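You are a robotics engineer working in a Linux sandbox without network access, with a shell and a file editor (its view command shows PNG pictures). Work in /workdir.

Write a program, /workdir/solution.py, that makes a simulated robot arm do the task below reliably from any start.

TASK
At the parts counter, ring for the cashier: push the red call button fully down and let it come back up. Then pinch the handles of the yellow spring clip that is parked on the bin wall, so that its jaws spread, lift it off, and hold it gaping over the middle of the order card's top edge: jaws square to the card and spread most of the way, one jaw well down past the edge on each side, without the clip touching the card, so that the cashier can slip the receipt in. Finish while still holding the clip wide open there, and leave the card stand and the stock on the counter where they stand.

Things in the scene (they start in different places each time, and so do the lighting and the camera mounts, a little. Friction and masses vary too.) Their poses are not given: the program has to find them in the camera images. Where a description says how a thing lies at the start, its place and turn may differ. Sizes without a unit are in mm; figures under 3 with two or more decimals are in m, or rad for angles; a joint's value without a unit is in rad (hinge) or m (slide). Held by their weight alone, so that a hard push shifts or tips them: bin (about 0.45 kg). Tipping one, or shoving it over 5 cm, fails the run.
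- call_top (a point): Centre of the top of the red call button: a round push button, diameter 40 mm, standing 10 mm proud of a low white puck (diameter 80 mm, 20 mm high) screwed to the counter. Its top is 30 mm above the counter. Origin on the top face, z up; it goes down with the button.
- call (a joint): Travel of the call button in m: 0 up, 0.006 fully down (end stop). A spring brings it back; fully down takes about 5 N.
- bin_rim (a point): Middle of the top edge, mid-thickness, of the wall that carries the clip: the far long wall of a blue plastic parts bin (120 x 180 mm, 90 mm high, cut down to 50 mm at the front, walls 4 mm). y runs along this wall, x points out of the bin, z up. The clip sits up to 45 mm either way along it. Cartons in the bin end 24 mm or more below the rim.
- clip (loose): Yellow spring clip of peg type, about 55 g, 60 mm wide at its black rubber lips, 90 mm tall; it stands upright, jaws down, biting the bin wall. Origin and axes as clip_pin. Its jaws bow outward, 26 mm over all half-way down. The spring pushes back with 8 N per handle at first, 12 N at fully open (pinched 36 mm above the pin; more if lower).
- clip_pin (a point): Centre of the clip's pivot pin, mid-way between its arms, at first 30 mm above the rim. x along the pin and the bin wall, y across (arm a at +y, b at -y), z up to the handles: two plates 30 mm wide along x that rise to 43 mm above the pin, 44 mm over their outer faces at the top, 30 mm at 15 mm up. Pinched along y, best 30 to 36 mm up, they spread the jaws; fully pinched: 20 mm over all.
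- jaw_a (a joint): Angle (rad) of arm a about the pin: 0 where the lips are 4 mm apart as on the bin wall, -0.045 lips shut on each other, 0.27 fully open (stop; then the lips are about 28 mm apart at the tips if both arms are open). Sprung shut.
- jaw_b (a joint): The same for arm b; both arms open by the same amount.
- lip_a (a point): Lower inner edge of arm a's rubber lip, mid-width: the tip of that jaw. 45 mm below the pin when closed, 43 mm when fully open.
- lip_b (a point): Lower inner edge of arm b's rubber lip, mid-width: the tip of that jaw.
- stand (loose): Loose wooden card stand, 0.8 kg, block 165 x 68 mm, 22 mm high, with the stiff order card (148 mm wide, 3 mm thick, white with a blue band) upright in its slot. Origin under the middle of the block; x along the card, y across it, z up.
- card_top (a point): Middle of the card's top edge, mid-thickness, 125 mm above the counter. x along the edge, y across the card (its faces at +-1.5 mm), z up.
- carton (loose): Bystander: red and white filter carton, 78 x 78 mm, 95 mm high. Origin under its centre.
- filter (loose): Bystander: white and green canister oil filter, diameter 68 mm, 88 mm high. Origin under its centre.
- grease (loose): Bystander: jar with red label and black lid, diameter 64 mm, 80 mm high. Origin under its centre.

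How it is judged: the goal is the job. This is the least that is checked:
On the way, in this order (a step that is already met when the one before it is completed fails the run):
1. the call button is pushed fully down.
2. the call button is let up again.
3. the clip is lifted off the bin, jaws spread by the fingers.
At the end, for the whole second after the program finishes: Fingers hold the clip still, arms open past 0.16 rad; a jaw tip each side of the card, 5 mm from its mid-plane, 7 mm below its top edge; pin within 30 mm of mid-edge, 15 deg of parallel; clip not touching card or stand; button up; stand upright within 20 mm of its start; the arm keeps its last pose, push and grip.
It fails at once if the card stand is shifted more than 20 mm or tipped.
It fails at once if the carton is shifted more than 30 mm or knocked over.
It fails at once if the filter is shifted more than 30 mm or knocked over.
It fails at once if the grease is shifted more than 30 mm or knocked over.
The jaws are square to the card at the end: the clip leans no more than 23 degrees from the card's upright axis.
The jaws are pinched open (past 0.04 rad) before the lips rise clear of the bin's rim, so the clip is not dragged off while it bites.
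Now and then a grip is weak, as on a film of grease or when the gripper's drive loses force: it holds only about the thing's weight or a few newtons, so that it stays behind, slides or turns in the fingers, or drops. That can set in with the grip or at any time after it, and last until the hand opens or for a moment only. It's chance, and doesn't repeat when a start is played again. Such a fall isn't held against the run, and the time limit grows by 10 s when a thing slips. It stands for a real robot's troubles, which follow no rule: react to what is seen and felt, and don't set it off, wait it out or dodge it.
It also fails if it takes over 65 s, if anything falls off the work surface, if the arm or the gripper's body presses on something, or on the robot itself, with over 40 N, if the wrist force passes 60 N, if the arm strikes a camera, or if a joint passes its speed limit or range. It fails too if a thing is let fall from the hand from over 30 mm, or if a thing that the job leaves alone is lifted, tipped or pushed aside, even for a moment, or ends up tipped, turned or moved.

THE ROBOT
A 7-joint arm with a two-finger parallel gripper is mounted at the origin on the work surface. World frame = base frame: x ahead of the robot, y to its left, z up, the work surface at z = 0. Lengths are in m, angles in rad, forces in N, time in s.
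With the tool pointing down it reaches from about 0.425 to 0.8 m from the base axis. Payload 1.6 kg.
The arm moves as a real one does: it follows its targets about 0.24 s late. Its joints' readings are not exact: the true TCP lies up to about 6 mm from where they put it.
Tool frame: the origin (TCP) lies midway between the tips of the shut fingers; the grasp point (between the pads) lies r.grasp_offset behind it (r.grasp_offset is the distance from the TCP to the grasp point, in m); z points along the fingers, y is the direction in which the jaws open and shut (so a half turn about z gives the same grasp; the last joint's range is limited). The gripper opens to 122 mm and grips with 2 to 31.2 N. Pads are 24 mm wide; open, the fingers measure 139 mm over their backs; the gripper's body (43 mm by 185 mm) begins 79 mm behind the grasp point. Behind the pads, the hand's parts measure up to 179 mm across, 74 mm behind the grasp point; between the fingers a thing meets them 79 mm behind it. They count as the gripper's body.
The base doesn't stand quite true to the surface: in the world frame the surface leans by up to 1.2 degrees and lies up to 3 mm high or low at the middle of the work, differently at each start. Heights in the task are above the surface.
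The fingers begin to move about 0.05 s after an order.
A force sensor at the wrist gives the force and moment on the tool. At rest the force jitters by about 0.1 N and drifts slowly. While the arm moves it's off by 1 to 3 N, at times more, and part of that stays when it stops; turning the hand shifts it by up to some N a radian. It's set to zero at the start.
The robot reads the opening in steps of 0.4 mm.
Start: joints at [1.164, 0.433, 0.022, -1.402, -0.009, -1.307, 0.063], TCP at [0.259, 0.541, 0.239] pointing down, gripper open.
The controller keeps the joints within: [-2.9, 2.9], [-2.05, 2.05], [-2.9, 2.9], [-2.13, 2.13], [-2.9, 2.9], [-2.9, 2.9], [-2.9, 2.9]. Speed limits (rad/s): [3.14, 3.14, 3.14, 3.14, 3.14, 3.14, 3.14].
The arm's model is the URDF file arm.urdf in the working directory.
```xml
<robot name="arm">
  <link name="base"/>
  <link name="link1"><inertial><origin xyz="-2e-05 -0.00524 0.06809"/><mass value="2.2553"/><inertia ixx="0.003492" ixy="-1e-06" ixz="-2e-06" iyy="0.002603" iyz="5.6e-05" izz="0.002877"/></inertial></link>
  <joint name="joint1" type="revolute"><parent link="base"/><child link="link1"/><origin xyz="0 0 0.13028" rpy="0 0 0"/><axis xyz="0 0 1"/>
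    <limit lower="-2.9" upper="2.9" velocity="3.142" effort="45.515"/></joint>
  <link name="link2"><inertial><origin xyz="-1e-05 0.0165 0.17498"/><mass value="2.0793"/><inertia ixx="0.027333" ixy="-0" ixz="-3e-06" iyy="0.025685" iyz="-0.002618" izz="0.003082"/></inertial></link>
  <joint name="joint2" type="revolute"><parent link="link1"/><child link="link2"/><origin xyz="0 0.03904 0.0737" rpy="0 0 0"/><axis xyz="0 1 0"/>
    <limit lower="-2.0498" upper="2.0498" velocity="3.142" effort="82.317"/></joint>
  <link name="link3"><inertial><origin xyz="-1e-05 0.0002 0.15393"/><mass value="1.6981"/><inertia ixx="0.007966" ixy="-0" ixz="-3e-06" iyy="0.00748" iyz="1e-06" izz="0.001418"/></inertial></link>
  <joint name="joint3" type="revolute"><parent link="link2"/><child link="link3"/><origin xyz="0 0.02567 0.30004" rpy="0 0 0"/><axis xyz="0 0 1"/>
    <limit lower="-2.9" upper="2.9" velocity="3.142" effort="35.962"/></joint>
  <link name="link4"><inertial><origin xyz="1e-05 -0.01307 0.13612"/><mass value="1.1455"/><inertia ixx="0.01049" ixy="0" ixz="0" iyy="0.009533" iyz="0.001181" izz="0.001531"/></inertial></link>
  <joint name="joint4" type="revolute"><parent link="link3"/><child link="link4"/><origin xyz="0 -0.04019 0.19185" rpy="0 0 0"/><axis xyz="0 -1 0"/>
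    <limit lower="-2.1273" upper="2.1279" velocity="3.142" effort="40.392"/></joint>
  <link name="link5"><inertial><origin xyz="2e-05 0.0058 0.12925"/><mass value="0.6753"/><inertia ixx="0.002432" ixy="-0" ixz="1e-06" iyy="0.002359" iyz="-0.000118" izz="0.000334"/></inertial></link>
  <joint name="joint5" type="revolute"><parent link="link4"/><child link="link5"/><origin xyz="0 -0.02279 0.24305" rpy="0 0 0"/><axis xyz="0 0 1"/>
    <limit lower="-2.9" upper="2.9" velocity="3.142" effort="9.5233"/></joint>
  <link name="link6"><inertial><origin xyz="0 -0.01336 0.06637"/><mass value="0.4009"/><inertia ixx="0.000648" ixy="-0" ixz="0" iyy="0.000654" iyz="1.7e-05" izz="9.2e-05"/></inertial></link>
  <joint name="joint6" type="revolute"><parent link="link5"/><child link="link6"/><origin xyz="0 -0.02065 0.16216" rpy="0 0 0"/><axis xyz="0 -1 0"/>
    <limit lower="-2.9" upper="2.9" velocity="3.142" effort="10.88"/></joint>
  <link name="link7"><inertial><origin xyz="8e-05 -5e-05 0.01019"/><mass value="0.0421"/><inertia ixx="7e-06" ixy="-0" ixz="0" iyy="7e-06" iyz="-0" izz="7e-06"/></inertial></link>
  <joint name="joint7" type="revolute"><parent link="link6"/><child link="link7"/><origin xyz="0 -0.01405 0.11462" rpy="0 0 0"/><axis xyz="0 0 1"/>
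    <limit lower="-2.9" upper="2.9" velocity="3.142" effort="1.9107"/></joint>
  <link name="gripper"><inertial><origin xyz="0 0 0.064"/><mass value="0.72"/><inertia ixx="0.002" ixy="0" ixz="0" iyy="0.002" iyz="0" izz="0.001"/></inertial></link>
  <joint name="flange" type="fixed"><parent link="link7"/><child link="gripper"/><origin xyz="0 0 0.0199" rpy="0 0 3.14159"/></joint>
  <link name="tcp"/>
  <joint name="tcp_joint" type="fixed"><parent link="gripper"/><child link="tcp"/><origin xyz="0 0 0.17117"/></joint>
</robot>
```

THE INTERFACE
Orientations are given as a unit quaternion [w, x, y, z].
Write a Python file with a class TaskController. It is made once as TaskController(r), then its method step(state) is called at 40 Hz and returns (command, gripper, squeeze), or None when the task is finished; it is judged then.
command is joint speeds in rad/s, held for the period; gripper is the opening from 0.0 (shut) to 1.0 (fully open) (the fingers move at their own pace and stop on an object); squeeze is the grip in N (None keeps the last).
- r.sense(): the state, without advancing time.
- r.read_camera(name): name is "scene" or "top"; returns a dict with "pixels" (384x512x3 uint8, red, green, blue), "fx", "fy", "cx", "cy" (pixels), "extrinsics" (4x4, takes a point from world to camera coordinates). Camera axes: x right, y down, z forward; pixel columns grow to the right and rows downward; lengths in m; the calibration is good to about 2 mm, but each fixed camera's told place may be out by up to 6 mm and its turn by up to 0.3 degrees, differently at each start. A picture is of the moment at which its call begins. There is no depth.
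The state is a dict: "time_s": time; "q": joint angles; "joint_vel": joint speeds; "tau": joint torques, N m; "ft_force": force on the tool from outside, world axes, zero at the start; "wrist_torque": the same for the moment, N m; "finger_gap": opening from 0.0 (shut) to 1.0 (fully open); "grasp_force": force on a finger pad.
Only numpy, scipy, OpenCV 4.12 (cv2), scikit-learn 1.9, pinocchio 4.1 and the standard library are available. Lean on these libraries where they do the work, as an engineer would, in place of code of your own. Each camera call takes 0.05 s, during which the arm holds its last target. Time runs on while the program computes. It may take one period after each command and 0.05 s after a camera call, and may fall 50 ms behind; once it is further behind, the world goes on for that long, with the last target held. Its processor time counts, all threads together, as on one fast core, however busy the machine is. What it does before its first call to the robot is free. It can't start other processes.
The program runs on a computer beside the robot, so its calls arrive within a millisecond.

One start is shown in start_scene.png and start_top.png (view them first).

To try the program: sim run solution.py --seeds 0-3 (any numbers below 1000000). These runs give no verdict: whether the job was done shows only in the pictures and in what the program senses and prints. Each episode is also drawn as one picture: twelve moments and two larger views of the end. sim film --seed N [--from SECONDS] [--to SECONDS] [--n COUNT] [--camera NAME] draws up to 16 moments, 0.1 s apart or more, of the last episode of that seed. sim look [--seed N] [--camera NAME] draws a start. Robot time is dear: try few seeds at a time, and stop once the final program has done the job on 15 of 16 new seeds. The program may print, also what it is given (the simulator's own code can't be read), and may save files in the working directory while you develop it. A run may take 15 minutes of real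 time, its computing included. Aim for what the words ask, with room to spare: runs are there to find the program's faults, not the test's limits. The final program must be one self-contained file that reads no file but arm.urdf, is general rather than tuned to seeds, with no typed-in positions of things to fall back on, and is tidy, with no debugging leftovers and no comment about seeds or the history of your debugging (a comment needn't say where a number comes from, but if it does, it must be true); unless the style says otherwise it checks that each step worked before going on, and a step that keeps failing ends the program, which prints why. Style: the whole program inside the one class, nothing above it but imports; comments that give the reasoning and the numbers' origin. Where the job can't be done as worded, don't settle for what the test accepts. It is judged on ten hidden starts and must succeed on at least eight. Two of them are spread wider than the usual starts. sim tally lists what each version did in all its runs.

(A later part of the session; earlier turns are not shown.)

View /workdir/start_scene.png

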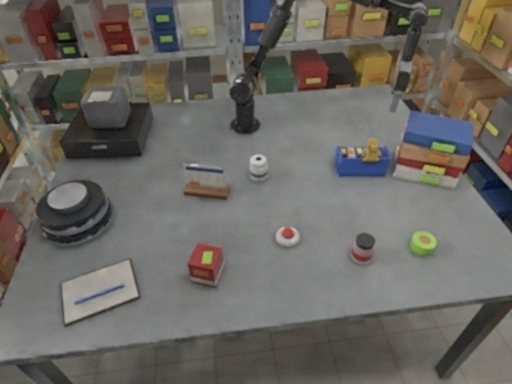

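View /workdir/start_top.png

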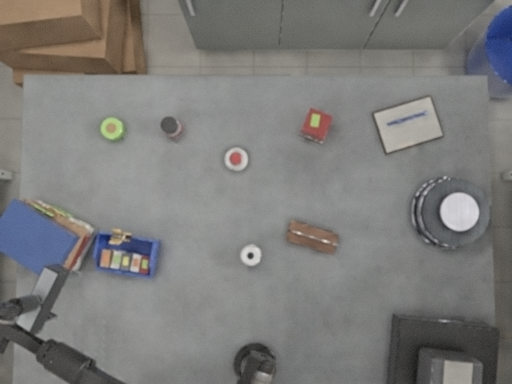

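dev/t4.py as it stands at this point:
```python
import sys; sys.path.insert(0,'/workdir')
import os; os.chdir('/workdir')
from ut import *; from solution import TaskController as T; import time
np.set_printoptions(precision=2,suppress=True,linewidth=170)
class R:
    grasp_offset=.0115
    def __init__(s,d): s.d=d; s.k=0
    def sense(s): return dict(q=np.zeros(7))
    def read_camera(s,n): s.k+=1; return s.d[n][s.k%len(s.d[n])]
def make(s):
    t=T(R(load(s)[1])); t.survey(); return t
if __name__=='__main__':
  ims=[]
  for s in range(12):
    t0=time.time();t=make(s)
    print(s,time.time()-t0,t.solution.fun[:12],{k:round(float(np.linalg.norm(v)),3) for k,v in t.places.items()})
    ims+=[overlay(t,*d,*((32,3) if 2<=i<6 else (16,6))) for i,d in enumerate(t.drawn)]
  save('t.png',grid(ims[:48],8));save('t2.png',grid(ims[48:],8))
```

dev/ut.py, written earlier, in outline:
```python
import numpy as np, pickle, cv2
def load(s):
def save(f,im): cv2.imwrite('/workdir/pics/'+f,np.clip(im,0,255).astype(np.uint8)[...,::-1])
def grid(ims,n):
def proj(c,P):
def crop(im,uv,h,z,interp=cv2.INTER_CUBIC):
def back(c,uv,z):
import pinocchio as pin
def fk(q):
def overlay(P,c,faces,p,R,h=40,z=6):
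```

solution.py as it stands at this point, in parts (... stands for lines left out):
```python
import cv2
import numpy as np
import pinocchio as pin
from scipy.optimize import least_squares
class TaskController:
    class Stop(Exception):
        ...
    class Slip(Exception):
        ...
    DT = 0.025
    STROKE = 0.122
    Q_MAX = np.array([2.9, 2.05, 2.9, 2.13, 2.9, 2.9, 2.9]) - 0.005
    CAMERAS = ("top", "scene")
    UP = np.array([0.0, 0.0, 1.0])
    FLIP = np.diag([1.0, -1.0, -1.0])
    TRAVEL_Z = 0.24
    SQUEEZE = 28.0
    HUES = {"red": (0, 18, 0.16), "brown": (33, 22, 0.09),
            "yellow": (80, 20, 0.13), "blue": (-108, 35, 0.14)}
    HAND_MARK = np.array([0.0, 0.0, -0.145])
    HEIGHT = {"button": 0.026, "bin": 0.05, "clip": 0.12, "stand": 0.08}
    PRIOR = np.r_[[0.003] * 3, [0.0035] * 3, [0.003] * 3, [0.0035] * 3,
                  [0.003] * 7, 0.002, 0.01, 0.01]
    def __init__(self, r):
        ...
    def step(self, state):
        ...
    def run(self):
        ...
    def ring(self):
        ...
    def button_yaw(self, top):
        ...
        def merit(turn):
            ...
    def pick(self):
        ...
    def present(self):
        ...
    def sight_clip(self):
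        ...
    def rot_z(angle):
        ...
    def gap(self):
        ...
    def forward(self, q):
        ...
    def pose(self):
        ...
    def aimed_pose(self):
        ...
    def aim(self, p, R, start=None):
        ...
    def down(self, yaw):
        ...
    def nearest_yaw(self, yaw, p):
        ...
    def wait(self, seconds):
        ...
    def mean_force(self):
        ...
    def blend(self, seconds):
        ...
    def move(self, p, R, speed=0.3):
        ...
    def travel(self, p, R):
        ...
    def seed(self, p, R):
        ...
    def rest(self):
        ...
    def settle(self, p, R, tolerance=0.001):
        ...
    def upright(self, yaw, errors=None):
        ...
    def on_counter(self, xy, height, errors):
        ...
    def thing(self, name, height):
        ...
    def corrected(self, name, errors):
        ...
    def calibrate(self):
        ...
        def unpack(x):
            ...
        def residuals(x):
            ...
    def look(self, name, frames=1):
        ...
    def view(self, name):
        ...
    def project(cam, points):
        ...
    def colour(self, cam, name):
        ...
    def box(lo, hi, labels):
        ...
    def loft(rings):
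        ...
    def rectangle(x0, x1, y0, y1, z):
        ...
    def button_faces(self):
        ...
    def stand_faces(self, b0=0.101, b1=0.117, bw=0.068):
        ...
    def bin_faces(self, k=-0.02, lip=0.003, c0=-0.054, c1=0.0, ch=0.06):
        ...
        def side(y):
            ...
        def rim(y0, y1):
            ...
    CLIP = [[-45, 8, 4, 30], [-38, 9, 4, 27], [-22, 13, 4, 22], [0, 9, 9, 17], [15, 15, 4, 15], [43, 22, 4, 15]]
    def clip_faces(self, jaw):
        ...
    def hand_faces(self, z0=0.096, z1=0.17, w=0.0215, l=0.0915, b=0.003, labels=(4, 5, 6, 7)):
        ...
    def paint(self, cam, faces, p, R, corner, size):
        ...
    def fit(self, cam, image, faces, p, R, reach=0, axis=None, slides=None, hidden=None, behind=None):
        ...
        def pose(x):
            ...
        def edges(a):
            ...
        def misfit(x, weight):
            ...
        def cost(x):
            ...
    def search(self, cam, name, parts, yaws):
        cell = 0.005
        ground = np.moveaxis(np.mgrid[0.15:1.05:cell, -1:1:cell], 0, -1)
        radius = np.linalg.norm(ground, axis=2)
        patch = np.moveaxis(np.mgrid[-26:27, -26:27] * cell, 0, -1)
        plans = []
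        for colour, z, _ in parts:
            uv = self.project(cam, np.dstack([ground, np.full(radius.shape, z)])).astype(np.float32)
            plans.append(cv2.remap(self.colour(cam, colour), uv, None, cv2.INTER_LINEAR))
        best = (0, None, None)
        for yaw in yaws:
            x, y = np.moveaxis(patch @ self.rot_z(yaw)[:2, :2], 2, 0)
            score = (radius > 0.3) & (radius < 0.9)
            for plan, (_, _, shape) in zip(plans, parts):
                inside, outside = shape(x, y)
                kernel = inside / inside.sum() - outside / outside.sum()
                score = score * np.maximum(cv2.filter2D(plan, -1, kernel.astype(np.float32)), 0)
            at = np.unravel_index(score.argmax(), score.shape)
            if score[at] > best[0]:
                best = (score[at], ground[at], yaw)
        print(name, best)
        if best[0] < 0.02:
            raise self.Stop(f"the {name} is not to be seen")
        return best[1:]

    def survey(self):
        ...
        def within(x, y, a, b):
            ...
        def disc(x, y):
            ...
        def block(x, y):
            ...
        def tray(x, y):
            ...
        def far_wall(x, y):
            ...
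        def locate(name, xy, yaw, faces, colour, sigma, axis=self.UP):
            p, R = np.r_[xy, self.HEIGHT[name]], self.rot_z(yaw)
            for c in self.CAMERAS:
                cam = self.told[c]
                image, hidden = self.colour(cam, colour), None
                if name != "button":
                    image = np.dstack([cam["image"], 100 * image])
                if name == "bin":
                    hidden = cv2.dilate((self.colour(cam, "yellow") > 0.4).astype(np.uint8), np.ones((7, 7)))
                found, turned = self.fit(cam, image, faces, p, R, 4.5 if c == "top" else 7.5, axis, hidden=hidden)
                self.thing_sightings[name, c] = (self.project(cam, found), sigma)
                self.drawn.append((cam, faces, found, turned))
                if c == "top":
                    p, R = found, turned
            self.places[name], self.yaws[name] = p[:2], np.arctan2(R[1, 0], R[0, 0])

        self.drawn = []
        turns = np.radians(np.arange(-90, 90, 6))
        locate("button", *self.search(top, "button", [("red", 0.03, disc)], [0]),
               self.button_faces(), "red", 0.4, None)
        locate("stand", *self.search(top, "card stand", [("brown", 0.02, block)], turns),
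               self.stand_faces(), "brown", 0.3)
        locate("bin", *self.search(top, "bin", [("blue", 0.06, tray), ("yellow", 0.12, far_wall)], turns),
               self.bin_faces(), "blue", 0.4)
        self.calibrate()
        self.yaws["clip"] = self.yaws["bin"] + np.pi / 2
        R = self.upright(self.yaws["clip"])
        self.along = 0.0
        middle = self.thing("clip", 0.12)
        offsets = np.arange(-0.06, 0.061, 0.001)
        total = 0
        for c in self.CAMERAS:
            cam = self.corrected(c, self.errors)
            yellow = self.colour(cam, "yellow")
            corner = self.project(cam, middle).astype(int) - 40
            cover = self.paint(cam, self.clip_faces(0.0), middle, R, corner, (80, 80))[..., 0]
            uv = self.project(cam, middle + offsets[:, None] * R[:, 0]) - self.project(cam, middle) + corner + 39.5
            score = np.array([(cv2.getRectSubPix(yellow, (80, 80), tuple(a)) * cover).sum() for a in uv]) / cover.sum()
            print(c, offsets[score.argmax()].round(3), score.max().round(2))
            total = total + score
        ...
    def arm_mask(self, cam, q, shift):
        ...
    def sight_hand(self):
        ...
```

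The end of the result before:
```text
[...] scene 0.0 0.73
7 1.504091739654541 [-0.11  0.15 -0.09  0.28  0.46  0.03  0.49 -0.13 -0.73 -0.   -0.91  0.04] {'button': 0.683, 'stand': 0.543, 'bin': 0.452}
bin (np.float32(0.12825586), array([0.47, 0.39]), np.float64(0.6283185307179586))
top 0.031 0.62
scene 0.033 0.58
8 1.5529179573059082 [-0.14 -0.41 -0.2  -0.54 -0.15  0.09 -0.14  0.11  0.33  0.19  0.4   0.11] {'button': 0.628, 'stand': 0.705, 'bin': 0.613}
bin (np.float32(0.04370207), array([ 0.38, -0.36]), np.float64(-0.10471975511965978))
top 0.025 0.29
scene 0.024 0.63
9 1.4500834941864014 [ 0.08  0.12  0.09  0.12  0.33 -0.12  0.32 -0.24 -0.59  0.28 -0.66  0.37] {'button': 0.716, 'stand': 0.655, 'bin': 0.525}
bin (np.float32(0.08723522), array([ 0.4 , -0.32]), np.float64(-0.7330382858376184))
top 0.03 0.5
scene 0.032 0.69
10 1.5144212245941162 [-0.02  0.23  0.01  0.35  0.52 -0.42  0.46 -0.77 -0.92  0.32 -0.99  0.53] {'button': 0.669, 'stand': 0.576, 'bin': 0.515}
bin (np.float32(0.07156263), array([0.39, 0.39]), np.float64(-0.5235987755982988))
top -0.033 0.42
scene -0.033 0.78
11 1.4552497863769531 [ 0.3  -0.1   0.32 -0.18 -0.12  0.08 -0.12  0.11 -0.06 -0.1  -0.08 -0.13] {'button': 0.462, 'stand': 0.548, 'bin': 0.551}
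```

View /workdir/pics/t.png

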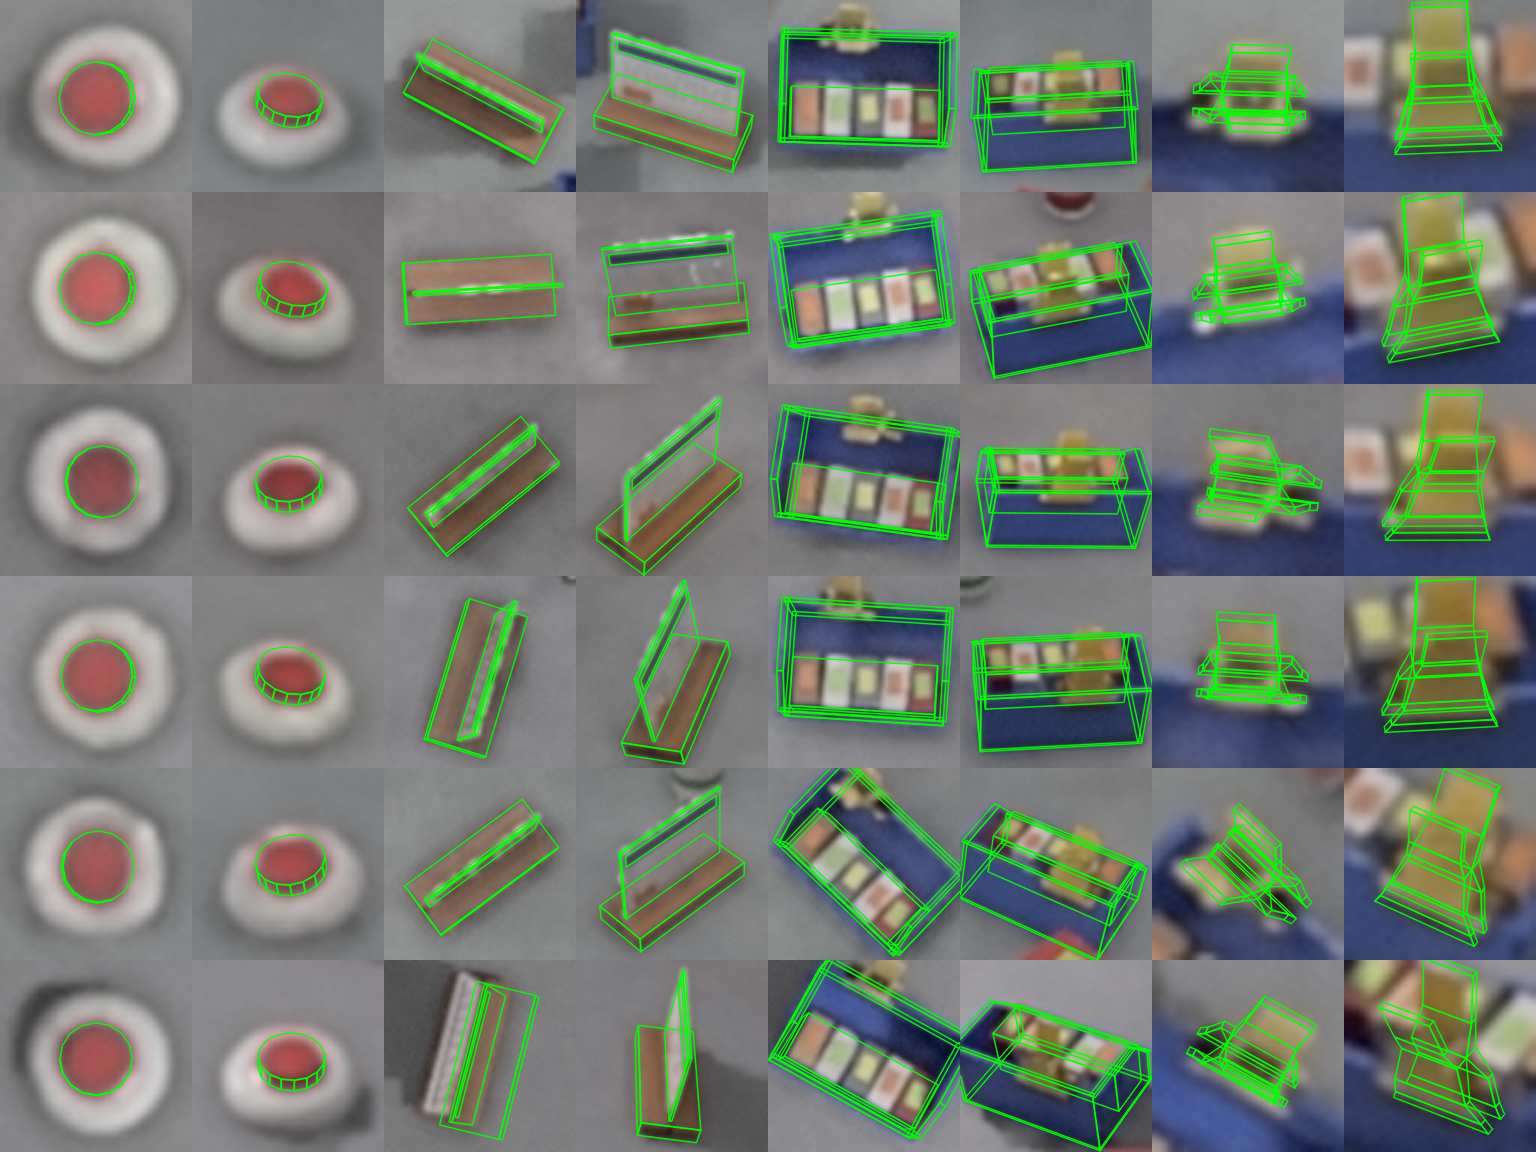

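```bash
cd /workdir; python - <<'E'
s=open('solution.py').read()
s=s.replace('''                found, turned = self.fit(cam, image, faces, p, R, 4.5 if c == "top" else 7.5, axis, hidden=hidden)
''','''                found, turned = p, R
                for reach in (9, 3):
                    found, turned = self.fit(cam, image, faces, found, turned, reach, axis, hidden=hidden)
''')
s=s.replace("        print(name, best)\n","").replace("            print(c, offsets[score.argmax()].round(3), score.max().round(2))\n","")
open('solution.py','w').write(s)
E
cat > dev/wrap.py <<'E'
import pickle as _p, time as _t, traceback as _tb
np.set_printoptions(precision=4,suppress=True,linewidth=170)
_Base=TaskController
class _R:
    def __init__(s,r): s.r=r; s.grasp_offset=r.grasp_offset; s.shots=[]
    def sense(s): return s.r.sense()
    def read_camera(s,n):
        st=s.r.sense(); c=s.r.read_camera(n); s.shots.append((n,st,c,s.c.errors.copy())); return c
class TaskController(_Base):
    def __init__(s,r):
        s._r=_R(r); s._r.c=s; s._log=[]; super().__init__(s._r)
    def step(s,st):
        try: out=super().step(st)
        except Exception: print(_tb.format_exc()); out=None
        s._log.append((st,s.target.copy(),s.opening,s.pose()[0]))
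        if out is None:
            s.look('top'); s.look('scene')
        if out is None or (st['time_s']>60 and len(s._log)%100==0):
            f='/workdir/data/run_%d.pkl'%_t.time_ns(); print(f)
            _p.dump(dict(shots=s._r.shots,log=s._log,**{k:getattr(s,k,None) for k in 'errors places yaws along thing_sightings hand_sightings button_touch'.split()}),open(f,'wb'))
        return out
E
cat > dev/go.sh <<'E'
cd /workdir; cat solution.py dev/wrap.py > dev/logged.py; sim run dev/logged.py --seeds $1 | tee /tmp/o; python - <<'P'
import re,os
for b in re.split(r'(?m)^(?=seed \d+:)',open('/tmp/o').read()):
    m=re.match(r'seed (\d+):',b); f=re.findall(r'/workdir/data/run_\d+.pkl',b)
    if m and f: os.rename(f[-1],f'/workdir/data/r{m[1]}.pkl')
P
E
cd dev; OMP_NUM_THREADS=1 python t4.py; bash go.sh 0-1
```

```text
0 2.4275083541870117 [ 0.06  0.32  0.1   0.52 -0.11 -0.22 -0.13 -0.28  0.07  0.24  0.1   0.38] {'button': 0.556, 'stand': 0.64, 'bin': 0.522}
1 2.4615581035614014 [-0.1  -0.06 -0.11 -0.03  0.41 -0.08  0.44 -0.13 -0.21 -0.01 -0.21  0.02] {'button': 0.673, 'stand': 0.503, 'bin': 0.598}
2 2.4098637104034424 [-0.43 -0.55 -0.58 -1.24 -0.01  0.12  0.01  0.16  0.34  0.56  0.47  0.81] {'button': 0.503, 'stand': 0.689, 'bin': 0.576}
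3 2.3175454139709473 [ 0.2  -0.25  0.18 -0.49 -0.27 -0.26 -0.31 -0.39  0.06  0.73  0.14  1.56] {'button': 0.627, 'stand': 0.679, 'bin': 0.635}
4 2.9930028915405273 [ 0.32  0.14  0.35  0.2   0.35 -0.28  0.31 -0.47 -1.1   0.2  -1.15  0.79] {'button': 0.607, 'stand': 0.596, 'bin': 0.638}
5 2.614442825317383 [ 0.59 -0.23  0.63 -0.42 -0.07  0.24 -0.06  0.41 -0.38 -0.06 -0.4  -0.13] {'button': 0.512, 'stand': 0.639, 'bin': 0.616}
6 2.4321346282958984 [ 0.33 -0.48  0.29 -1.03 -0.    0.12  0.02  0.21 -0.41  0.28 -0.41  0.49] {'button': 0.525, 'stand': 0.586, 'bin': 0.511}
7 2.7164926528930664 [-0.15  0.15 -0.13  0.3   0.52  0.03  0.56 -0.15 -0.77  0.   -0.96  0.06] {'button': 0.683, 'stand': 0.543, 'bin': 0.452}
8 2.885859966278076 [-0.08 -0.33 -0.12 -0.43 -0.15  0.08 -0.14  0.09  0.27  0.13  0.32  0.05] {'button': 0.628, 'stand': 0.705, 'bin': 0.612}
9 2.440093994140625 [ 0.1   0.12  0.11  0.13  0.33 -0.13  0.32 -0.25 -0.62  0.28 -0.7   0.38] {'button': 0.716, 'stand': 0.655, 'bin': 0.525}
10 2.6410436630249023 [-0.01  0.22  0.01  0.33  0.47 -0.38  0.42 -0.67 -0.8   0.28 -0.86  0.45] {'button': 0.669, 'stand': 0.576, 'bin': 0.515}
11 2.5948238372802734 [ 0.29 -0.11  0.31 -0.21 -0.14  0.09 -0.13  0.13 -0.04 -0.09 -0.05 -0.14] {'button': 0.462, 'stand': 0.548, 'bin': 0.55}
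seed 0: ran (25.57 s, 3.6 s of it while the program computed)
  peaks (forces smoothed over 0.04 s; joint_speed as a share of its limit): {'wrist_N': 13.65, 'joint_speed': 0.37}
  printed:
    hand top [-2.28  0.15]
    hand scene [ 1.48 -0.06]
    press 0.00616427035666664 [-0.0001  0.      0.0014]
    hand top [ 0.61 -0.11]
    hand scene [-0.51 -0.11]
    grip 0.01944375 27.86912441253662
    hand top [ 0.21 -0.  ]
    hand scene [-0.19  0.12]
    hand top [0.02 0.23]
    hand scene [-0.02  0.16]
    hand top [-0.05  0.26]
    hand scene [ 0.05 -0.43]
    end [-0.0002  0.0001  0.047 ] 0.01944375
    /workdir/data/run_1799215046888598447.pkl
seed 1: ran (25.72 s, 3.35 s of it while the program computed)
  peaks (forces smoothed over 0.04 s; joint_speed as a share of its limit): {'wrist_N': 13.63, 'joint_speed': 0.38}
  printed:
    hand top [-2.78  0.42]
    hand scene [2.09 0.11]
    press 0.0061500952788503815 [-0.0001 -0.0001 -0.0033]
    hand top [ 0.53 -0.04]
    hand scene [0.03 0.26]
    grip 0.01944375 27.912473380565643
    hand top [ 0.29 -0.02]
    hand scene [0.05 0.31]
    hand top [ 0.15 -0.35]
    hand scene [0.05 0.49]
    hand top [ 0.03 -0.13]
    hand scene [0.02 0.22]
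    end [ 0.     -0.0003  0.0468] 0.01944375
    /workdir/data/run_1799215047242431880.pkl
seed 0 drawn, picture: /workdir/pics/film_15_0.png
seed 1 drawn, picture: /workdir/pics/film_15_1.png
2 run
```

View /workdir/pics/film_15_0.png

```bash
cd /workdir/dev; cat > v.py <<'E'
import sys; sys.path.insert(0,'/workdir')
import os; os.chdir('/workdir')
from ut import *; from solution import TaskController as T
np.set_printoptions(precision=2,suppress=True,linewidth=170)
def rl(s): return pickle.load(open(f'/workdir/data/r{s}.pkl','rb'))
class R0:
    grasp_offset=.0115
    def sense(s): return dict(q=np.zeros(7))
def ctl(d):
    t=T(R0())
    for k,v in d.items():
        if k not in('shots','log'): setattr(t,k,v)
    t.told={}
    for c in t.CAMERAS:
        sh=[x[2] for x in d['shots'] if x[0]==c][:3]; t.told[c]=dict(sh[0],image=np.mean([x['pixels'] for x in sh],0,dtype=np.float32))
    return t
def cam(t,shot): return dict(t.corrected(shot[0],t.errors),image=shot[2]['pixels'].astype(np.float32))
E
python - <<'E'
from v import *
ims=[]
for s in (0,1):
    d=rl(s);t=ctl(d)
    for sh in [x for x in d['shots'] if x[0]=='scene'][5:8]:
        c=cam(t,sh);p,R=t.forward(sh[1]['q']+t.errors[12:19])
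        ims.append(crop(c['image'],proj(c,p+R[:,2]*.03),28,7)[:392,:392])
        ims.append(overlay(t,c,t.clip_faces(.27),p+R[:,2]*.026,R@t.FLIP,28,7))
save('t.png',grid(ims,4))
d=rl(0)
for st,q,o,p in d['log']:
    if 5<st['time_s']<18 and (abs(st['ft_force'][2])>1.5 and p[2]<.05 or 0<o<.0605 or (o==0 and st['grasp_force']>1 and p[2]<.16 and p[2]>.1)): print(round(st['time_s'],3),p*1e3,st['ft_force'],round(st['finger_gap']*122,1),round(st['grasp_force'],1))
E
```

View /workdir/pics/t.png

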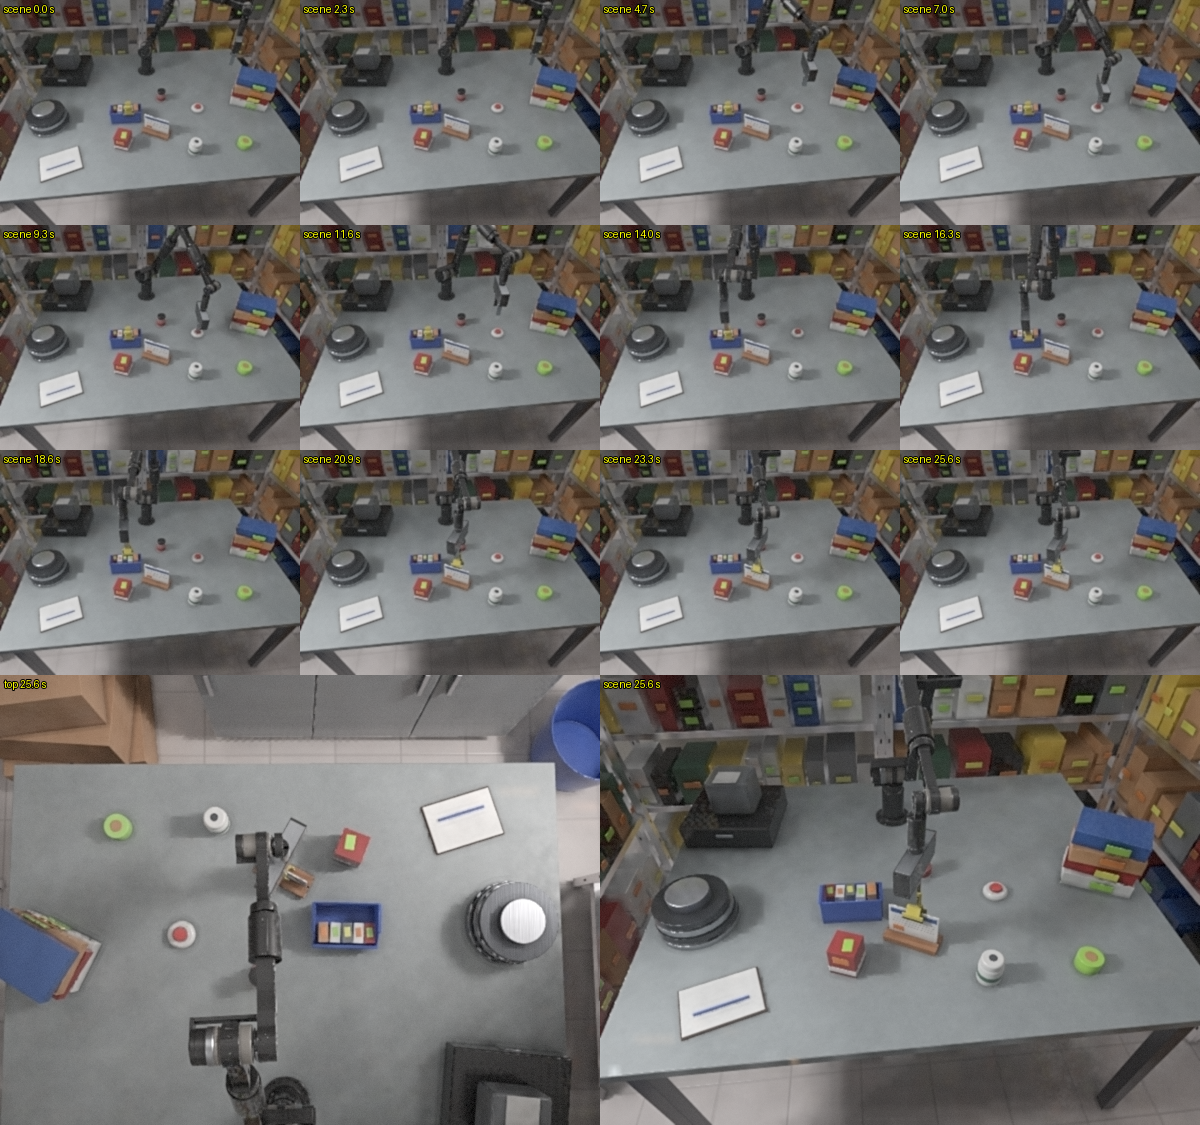

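```text
Traceback (most recent call last):
  File "<stdin>", line 1, in <module>
  File "/workdir/dev/v.py", line 3, in <module>
    from ut import *; from solution import TaskController as T
    ^^^^^^^^^^^^^^^^
ModuleNotFoundError: No module named 'ut'
```

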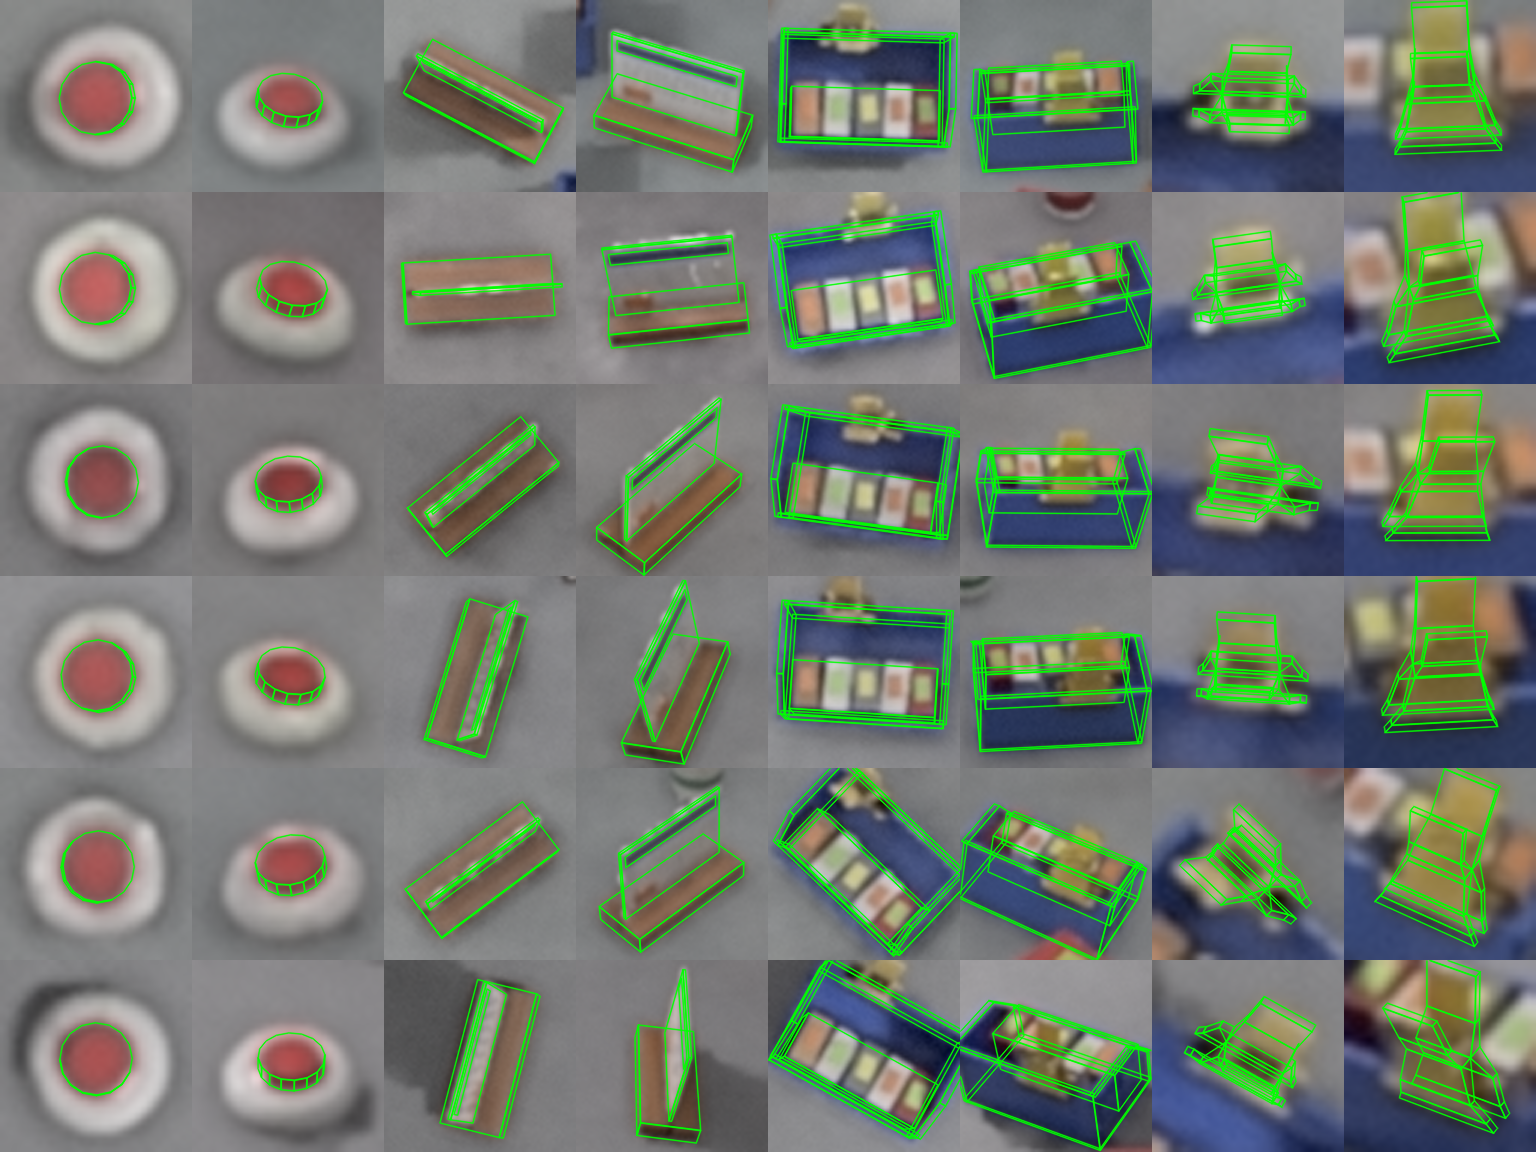

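```bash
cd /workdir/dev; sed -i "1s#.*#import sys; sys.path[:0]=['/workdir','/workdir/dev']#" v.py; cat > t5.py <<'E'
from v import *
ims=[]
for s in (0,1):
    d=rl(s);t=ctl(d)
    for sh in [x for x in d['shots'] if x[0]=='scene'][5:8]:
        c=cam(t,sh);p,R=t.forward(sh[1]['q']+t.errors[12:19])
        ims.append(crop(c['image'],proj(c,p+R[:,2]*.03),28,7)[:392,:392])
        ims.append(overlay(t,c,t.clip_faces(.27),p+R[:,2]*.026,R@t.FLIP,28,7))
save('t.png',grid(ims,4))
d=rl(0)
for st,q,o,p in d['log'][::2]:
    if 5<st['time_s']<18 and (p[2]<.045 or 0<o<.0605 or (o==0 and st['grasp_force']>1 and p[2]<.16 and p[2]>.1)): print(round(st['time_s'],3),p*1e3,st['ft_force'],round(st['finger_gap']*122,1),round(st['grasp_force'],1))
E
python t5.py
```

View /workdir/pics/t.png

```text
7.525 [468.12 295.58  44.89] [-0.19  0.11 -0.14] 0.4 0.0
7.575 [468.07 295.55  44.79] [-0.16  0.16 -0.19] 0.4 0.0
7.625 [468.04 295.53  44.72] [-0.26  0.15 -0.32] 0.4 0.0
7.675 [468.01 295.51  44.66] [-0.26  0.14 -0.11] 0.4 0.0
7.725 [467.99 295.49  44.61] [-0.29  0.13 -0.15] 0.4 0.0
7.775 [467.99 295.49  44.58] [-0.17  0.2  -0.13] 0.4 0.0
7.825 [468.   295.5   44.55] [-0.15  0.2  -0.17] 0.4 0.0
7.875 [468.02 295.51  44.44] [-0.09  0.35 -0.07] 0.4 0.0
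7.925 [468.05 295.54  44.21] [-0.19  0.43  0.15] 0.4 0.0
7.975 [468.08 295.56  43.9 ] [-0.4   0.13 -0.16] 0.4 0.0
8.025 [468.09 295.34  43.54] [-0.28  0.14 -0.24] 0.4 0.0
8.075 [468.15 295.08  43.12] [-0.13  0.42 -0.09] 0.4 0.0
8.125 [468.14 294.99  42.67] [-0.42  0.2   0.1 ] 0.4 0.0
8.175 [468.1  294.97  42.21] [-0.43  0.37  0.04] 0.4 0.0
8.225 [468.1  294.92  41.74] [-0.43  0.18  0.26] 0.4 0.0
8.275 [468.09 294.88  41.26] [-0.28  0.1   0.01] 0.4 0.0
8.325 [468.07 294.88  40.77] [-0.43 -0.43  0.3 ] 0.4 0.0
8.375 [468.05 294.89  40.28] [-0.5  -0.24 -0.01] 0.4 0.0
8.425 [468.06 294.9   40.12] [-0.68 -0.01  1.56] 0.4 0.7
8.475 [468.07 294.89  39.85] [-0.87 -0.    1.9 ] 0.4 0.8
8.525 [468.07 294.9   39.36] [-0.78  0.34  1.69] 0.4 0.9
8.575 [468.07 294.91  39.  ] [-0.65  0.08  1.87] 0.4 1.0
8.625 [468.07 294.91  38.66] [-0.67 -0.22  2.04] 0.4 1.1
8.675 [468.08 294.92  38.31] [-0.73 -0.    2.23] 0.4 1.2
8.725 [468.07 294.92  37.99] [-0.51  0.19  2.75] 0.4 1.3
8.775 [468.07 294.93  37.68] [-0.24  0.13  2.69] 0.4 1.4
8.825 [468.08 294.93  37.38] [-0.77  0.28  2.64] 0.4 1.5
8.875 [468.08 294.94  37.09] [-0.81  0.15  2.84] 0.4 1.5
8.925 [468.08 294.94  36.8 ] [-0.94  0.22  3.47] 0.4 1.6
8.975 [468.09 294.93  36.53] [-0.97  0.01  3.66] 0.4 1.7
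9.025 [468.11 294.92  36.26] [-1.09  0.25  3.82] 0.4 1.8
9.075 [468.1  294.92  35.99] [-1.17  0.19  3.85] 0.4 1.9
9.125 [468.11 294.93  35.72] [-1.13  0.42  4.08] 0.4 1.9
9.175 [468.1  294.94  35.46] [-1.21  0.48  4.09] 0.4 2.0
9.225 [468.11 294.94  35.2 ] [-1.31  0.4   4.03] 0.4 2.1
9.275 [468.1  294.94  34.94] [-1.21  0.66  4.63] 0.4 2.2
9.325 [468.1  294.95  34.68] [-1.11  0.68  4.59] 0.4 2.2
9.375 [468.1  294.95  34.43] [-1.09  0.71  4.76] 0.4 2.3
9.425 [468.11 294.95  34.17] [-1.19  0.72  5.01] 0.4 2.4
9.475 [468.1  294.95  34.12] [-1.22  0.68  5.8 ] 0.4 2.8
9.525 [468.11 294.95  34.09] [-1.28  0.77  6.65] 0.4 3.4
9.575 [468.11 294.96  34.08] [-1.44  0.65  7.21] 0.4 3.7
9.625 [468.12 294.96  34.06] [-1.67  0.58  7.94] 0.4 3.9
9.675 [468.12 294.96  34.04] [-2.07  0.23  8.58] 0.4 4.3
9.725 [468.12 294.97  34.02] [-2.38  0.25  9.17] 0.4 4.6
9.775 [468.13 294.97  34.01] [-2.59  0.06 10.01] 0.4 5.0
9.825 [468.14 294.97  33.99] [-2.72 -0.07 10.57] 0.4 5.3
9.875 [468.14 294.98  33.97] [-3.07 -0.09 11.31] 0.4 5.7
9.925 [468.15 294.97  33.95] [-3.27 -0.06 11.91] 0.4 5.9
9.975 [468.14 294.98  33.94] [-3.63 -0.02 12.65] 0.4 6.3
10.025 [468.15 294.98  33.93] [-3.66 -0.01 12.95] 0.4 6.6
10.075 [468.15 294.98  33.92] [-3.83 -0.12 13.44] 0.4 6.6
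10.125 [468.15 294.98  33.92] [-3.72 -0.   13.26] 0.4 6.6
10.175 [468.15 294.98  33.92] [-3.67 -0.12 13.38] 0.4 6.6
10.225 [468.14 294.97  33.93] [-3.4   0.34 12.86] 0.4 6.3
10.275 [468.1  294.94  33.99] [-1.7   0.87 10.92] 0.4 5.3
10.325 [468.05 294.9   34.28] [0.34 1.83 3.66] 0.4 2.3
10.375 [467.95 294.77  37.39] [1.95 2.59 0.95] 0.4 1.4
10.425 [465.2  292.08  43.48] [-0.46  0.27 -0.2 ] 0.4 0.0
15.367 [ 553.31 -158.1   142.62] [-0.53 -0.04 -0.02] 75.1 0.0
15.417 [ 553.24 -158.26  142.56] [-0.78 -0.19  0.17] 75.1 0.0
15.467 [ 553.21 -158.29  142.51] [-0.57 -0.11 -0.  ] 70.9 0.0
15.517 [ 553.22 -158.25  142.47] [-0.75 -0.18  0.06] 62.9 0.0
15.567 [ 553.21 -158.22  142.43] [-0.51 -0.1   0.01] 56.4 0.0
15.617 [ 553.2  -158.24  142.41] [-0.41 -0.16  0.13] 52.2 0.0
15.667 [ 553.19 -158.24  142.39] [-0.46 -0.11 -0.07] 48.4 0.0
15.717 [ 553.19 -158.22  142.38] [-0.4  -0.03  0.06] 45.4 0.0
15.767 [ 552.71 -158.16  142.42] [-0.54 -0.02 -0.27] 42.3 7.3
15.817 [ 552.67 -158.12  142.18] [-0.54 -0.03 -0.69] 39.3 7.6
15.867 [ 553.05 -158.12  142.17] [-0.51  0.29 -0.71] 36.2 7.9
15.917 [ 553.22 -158.21  142.23] [-0.44  0.13 -0.59] 33.2 8.3
15.967 [ 553.02 -158.23  142.12] [-0.71  0.26 -0.72] 30.1 8.7
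16.017 [ 553.19 -158.2   142.18] [-0.58  0.14 -0.55] 27.1 9.1
16.067 [ 553.17 -158.13  142.21] [-0.46  0.12 -0.55] 24.0 9.4
16.117 [ 553.15 -158.21  142.13] [-0.42  0.2  -0.62] 21.0 10.6
16.167 [ 553.1  -158.23  142.18] [-0.64  0.08 -0.6 ] 19.4 27.9
16.217 [ 553.23 -158.18  142.19] [-0.34  0.05 -0.58] 19.4 27.9
16.267 [ 553.1  -158.14  142.13] [-0.58 -0.02 -0.57] 19.4 27.9
16.317 [ 553.19 -158.26  142.19] [-0.49  0.08 -0.52] 19.4 27.9
16.367 [ 553.12 -158.2   142.18] [-0.68 -0.13 -0.46] 19.4 27.9
16.417 [ 553.17 -158.14  142.14] [-0.62 -0.07 -0.53] 19.4 27.9
16.467 [ 553.14 -158.19  142.19] [-0.79  0.12 -0.45] 19.4 27.9
16.517 [ 553.15 -158.25  142.17] [-0.59  0.22 -0.41] 19.4 27.9
16.567 [ 553.12 -158.16  142.15] [-0.54  0.29 -0.56] 19.4 27.9
16.617 [ 553.2  -158.17  142.19] [-0.47  0.11 -0.55] 19.4 27.9
16.667 [ 553.12 -158.22  142.16] [-0.6   0.23 -0.5 ] 19.4 27.9
16.717 [ 553.15 -158.22  142.16] [-0.56  0.39 -0.58] 19.4 27.9
16.767 [ 553.17 -158.15  142.18] [-0.63  0.15 -0.61] 19.4 27.9
16.817 [ 553.15 -158.19  142.16] [-0.4   0.25 -0.65] 19.4 27.9
16.867 [ 553.12 -158.23  142.17] [-0.47  0.17 -0.68] 19.4 27.9
16.917 [ 552.74 -158.09  142.22] [-0.16  0.   -0.82] 19.4 27.9
16.967 [ 551.45 -157.75  142.2 ] [-0.71 -0.3  -0.65] 19.4 27.9
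17.017 [ 549.83 -157.45  142.41] [-0.82 -0.03 -0.73] 19.4 27.9
17.067 [ 548.96 -157.24  144.06] [-0.63 -0.53 -1.48] 19.4 27.9
17.117 [ 549.37 -157.29  148.54] [-0.55  0.68 -0.43] 19.4 27.9
17.167 [ 550.71 -157.68  155.52] [-0.36  0.46 -0.35] 19.4 27.9
```

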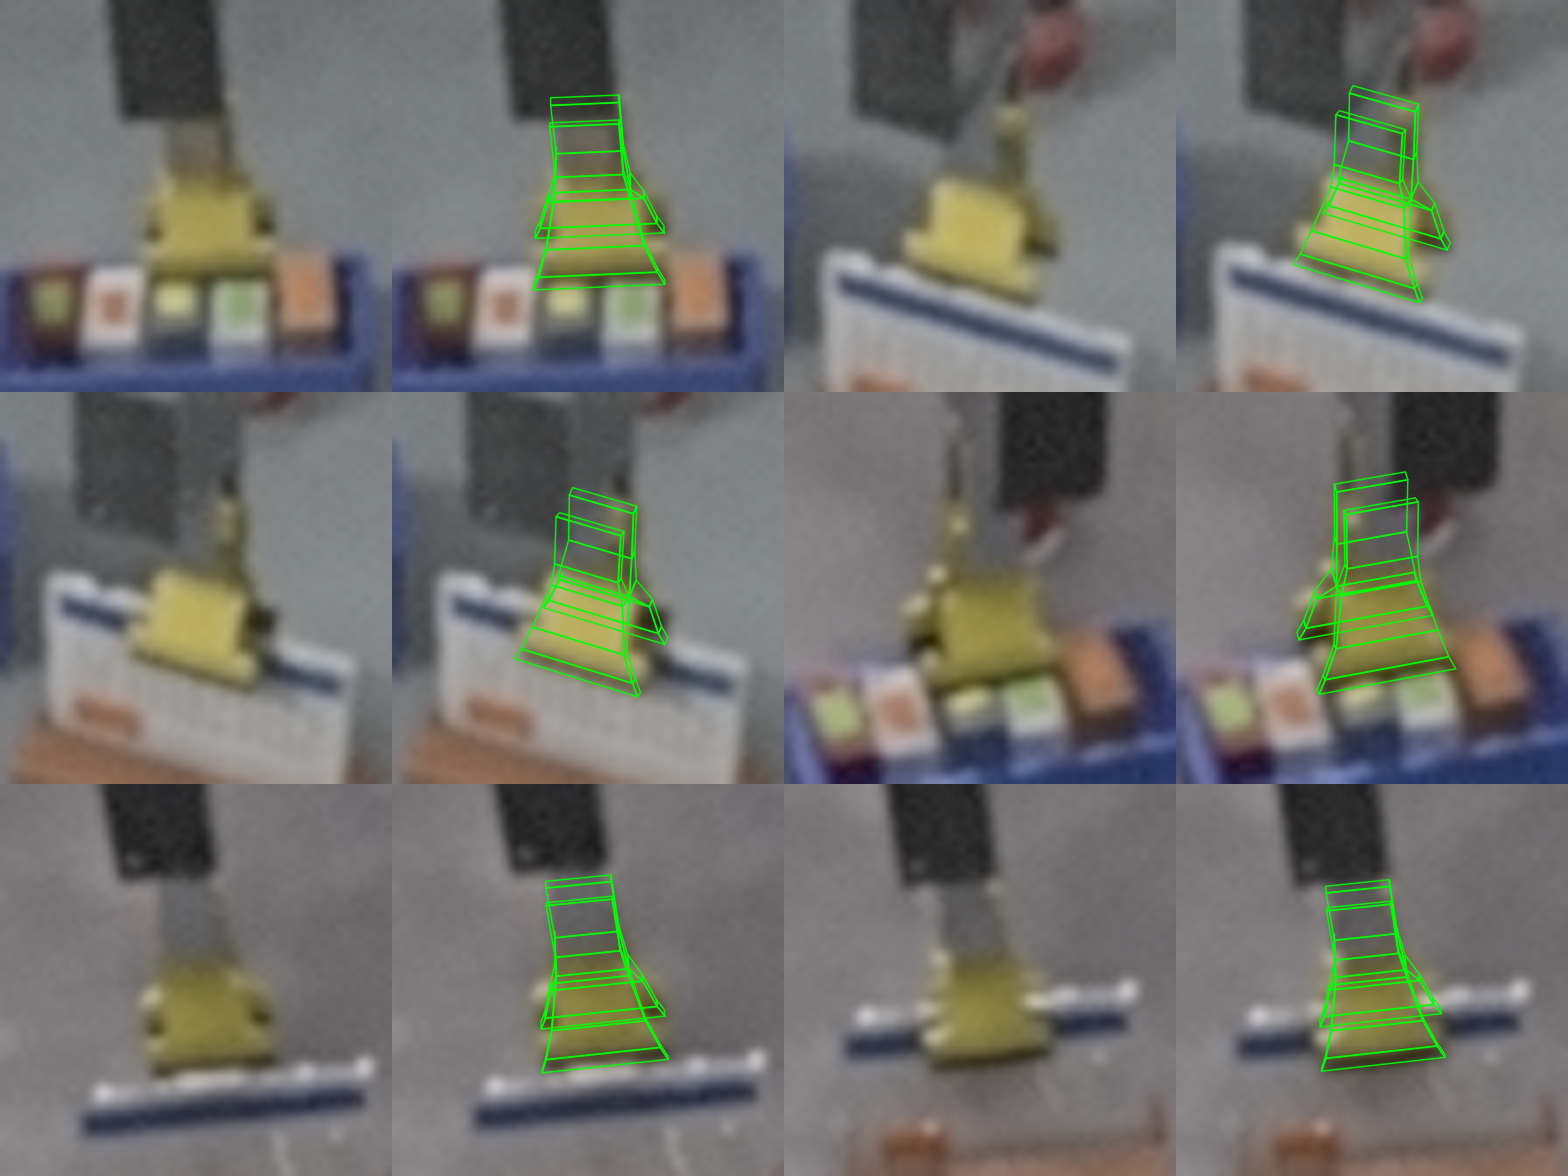

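```bash
cd /workdir/dev; bash go.sh 2-7 | grep -v 'data/run'
```

```text
seed 2: ran (28.17 s, 3.9 s of it while the program computed)
  peaks (forces smoothed over 0.04 s; joint_speed as a share of its limit): {'wrist_N': 14.28, 'joint_speed': 0.44}
  printed:
    hand top [-1.21 -1.82]
    hand scene [1.5  1.13]
    press 0.006102545626240297 [-0.0002 -0.0001 -0.0028]
    hand top [-1.36  0.27]
    hand scene [0.07 0.04]
    grip 0.01944375 27.960346341133118
    hand top [-0.77  0.02]
    hand scene [ 0.27 -0.22]
    hand top [ 0.02 -0.09]
    hand scene [0.12 0.23]
    hand top [ 0.16 -0.01]
    hand scene [0.18 0.07]
    end [ 0.     -0.0007  0.0469] 0.01944375
seed 3: ran (26.34 s, 3.39 s of it while the program computed)
  peaks (forces smoothed over 0.04 s; joint_speed as a share of its limit): {'wrist_N': 14.5, 'joint_speed': 0.42}
  printed:
    hand top [-0.69  0.  ]
    hand scene [ 0.06 -0.03]
    press 0.006169209752562438 [-0.      0.0002 -0.0036]
    hand top [ 0.18 -0.24]
    hand scene [0.05 0.01]
    grip 0.019825 27.341408729553223
    hand top [ 0.21 -0.16]
    hand scene [0.11 0.03]
    hand top [ 0.47 -0.38]
    hand scene [-0.24  0.18]
    hand top [ 0.34 -0.55]
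    hand scene [-0.03  0.03]
    end [0.0006 0.     0.0474] 0.019825
seed 4: ran (28.48 s, 4.96 s of it while the program computed)
  peaks (forces smoothed over 0.04 s; joint_speed as a share of its limit): {'wrist_N': 13.48, 'joint_speed': 0.44}
  printed:
    hand top [-0.54  0.79]
    hand scene [-0.    0.35]
    press 0.0062140501588922314 [-0.      0.0002  0.0008]
    hand top [-0.97 -0.55]
    hand scene [ 0.98 -0.53]
    grip 0.02020625 26.866980775991102
    hand top [-0.08 -0.02]
    hand scene [ 0.07 -0.11]
    hand top [ 0.37 -0.14]
    hand scene [ 0.07 -0.53]
    hand top [ 0.26 -0.03]
    hand scene [ 0.02 -0.3 ]
    end [-0.     -0.0001  0.0471] 0.02020625
seed 5: ran (27.08 s, 3.96 s of it while the program computed)
  peaks (forces smoothed over 0.04 s; joint_speed as a share of its limit): {'wrist_N': 15.09, 'joint_speed': 0.35}
  printed:
    hand top [-0.95 -0.19]
    hand scene [ 0.48 -0.23]
    press 0.006071696496621731 [-0.0001  0.     -0.0027]
    hand top [0.06 0.52]
    hand scene [-0.53 -0.17]
    grip 0.01944375 27.85889357328415
    hand top [-0.08  0.09]
    hand scene [-0.41  0.21]
    hand top [ 0.72 -0.21]
    hand scene [-0.11 -0.02]
    hand top [0.36 0.03]
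    hand scene [-0.1  -0.09]
    end [-0.     -0.0006  0.047 ] 0.01944375
seed 6: ran (27.06 s, 3.81 s of it while the program computed)
  peaks (forces smoothed over 0.04 s; joint_speed as a share of its limit): {'wrist_N': 14.29, 'joint_speed': 0.37}
  printed:
    hand top [-0.22 -0.65]
    hand scene [-0.19  0.72]
    press 0.006105209289209268 [-0.0002 -0.0002 -0.0005]
    hand top [ 0.1  -0.14]
    hand scene [0.1  0.04]
    grip 0.019825 27.484551966190338
    hand top [ 0.15 -0.08]
    hand scene [-0.14 -0.04]
    hand top [-0.82  1.7 ]
    hand scene [ 0.3 -1. ]
    hand top [-0.08  0.44]
    hand scene [ 0.06 -0.23]
    end [-0.0007  0.0002  0.0469] 0.019825
seed 7: ran (26.83 s, 4.01 s of it while the program computed)
  peaks (forces smoothed over 0.04 s; joint_speed as a share of its limit): {'wrist_N': 13.07, 'joint_speed': 0.38}
  printed:
    hand top [-1.85  2.34]
    hand scene [1.15 0.04]
    press 0.0062547656356359005 [-0.      0.0001  0.    ]
    hand top [ 0.93 -0.58]
    hand scene [-1.04 -0.42]
    grip 0.019825 27.73302286863327
    hand top [ 0.07 -0.05]
    hand scene [-0.16 -0.1 ]
    hand top [ 0.14 -0.13]
    hand scene [ 0.12 -0.3 ]
    hand top [ 0.14 -0.13]
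    hand scene [ 0.14 -0.1 ]
    end [0.     0.0001 0.0469] 0.019825
seed 2 drawn, picture: /workdir/pics/film_21_2.png
seed 3 drawn, picture: /workdir/pics/film_21_3.png
seed 4 drawn, picture: /workdir/pics/film_21_4.png
seed 5 drawn, picture: /workdir/pics/film_21_5.png
seed 6 drawn, picture: /workdir/pics/film_21_6.png
seed 7 drawn, picture: /workdir/pics/film_21_7.png
6 run
```

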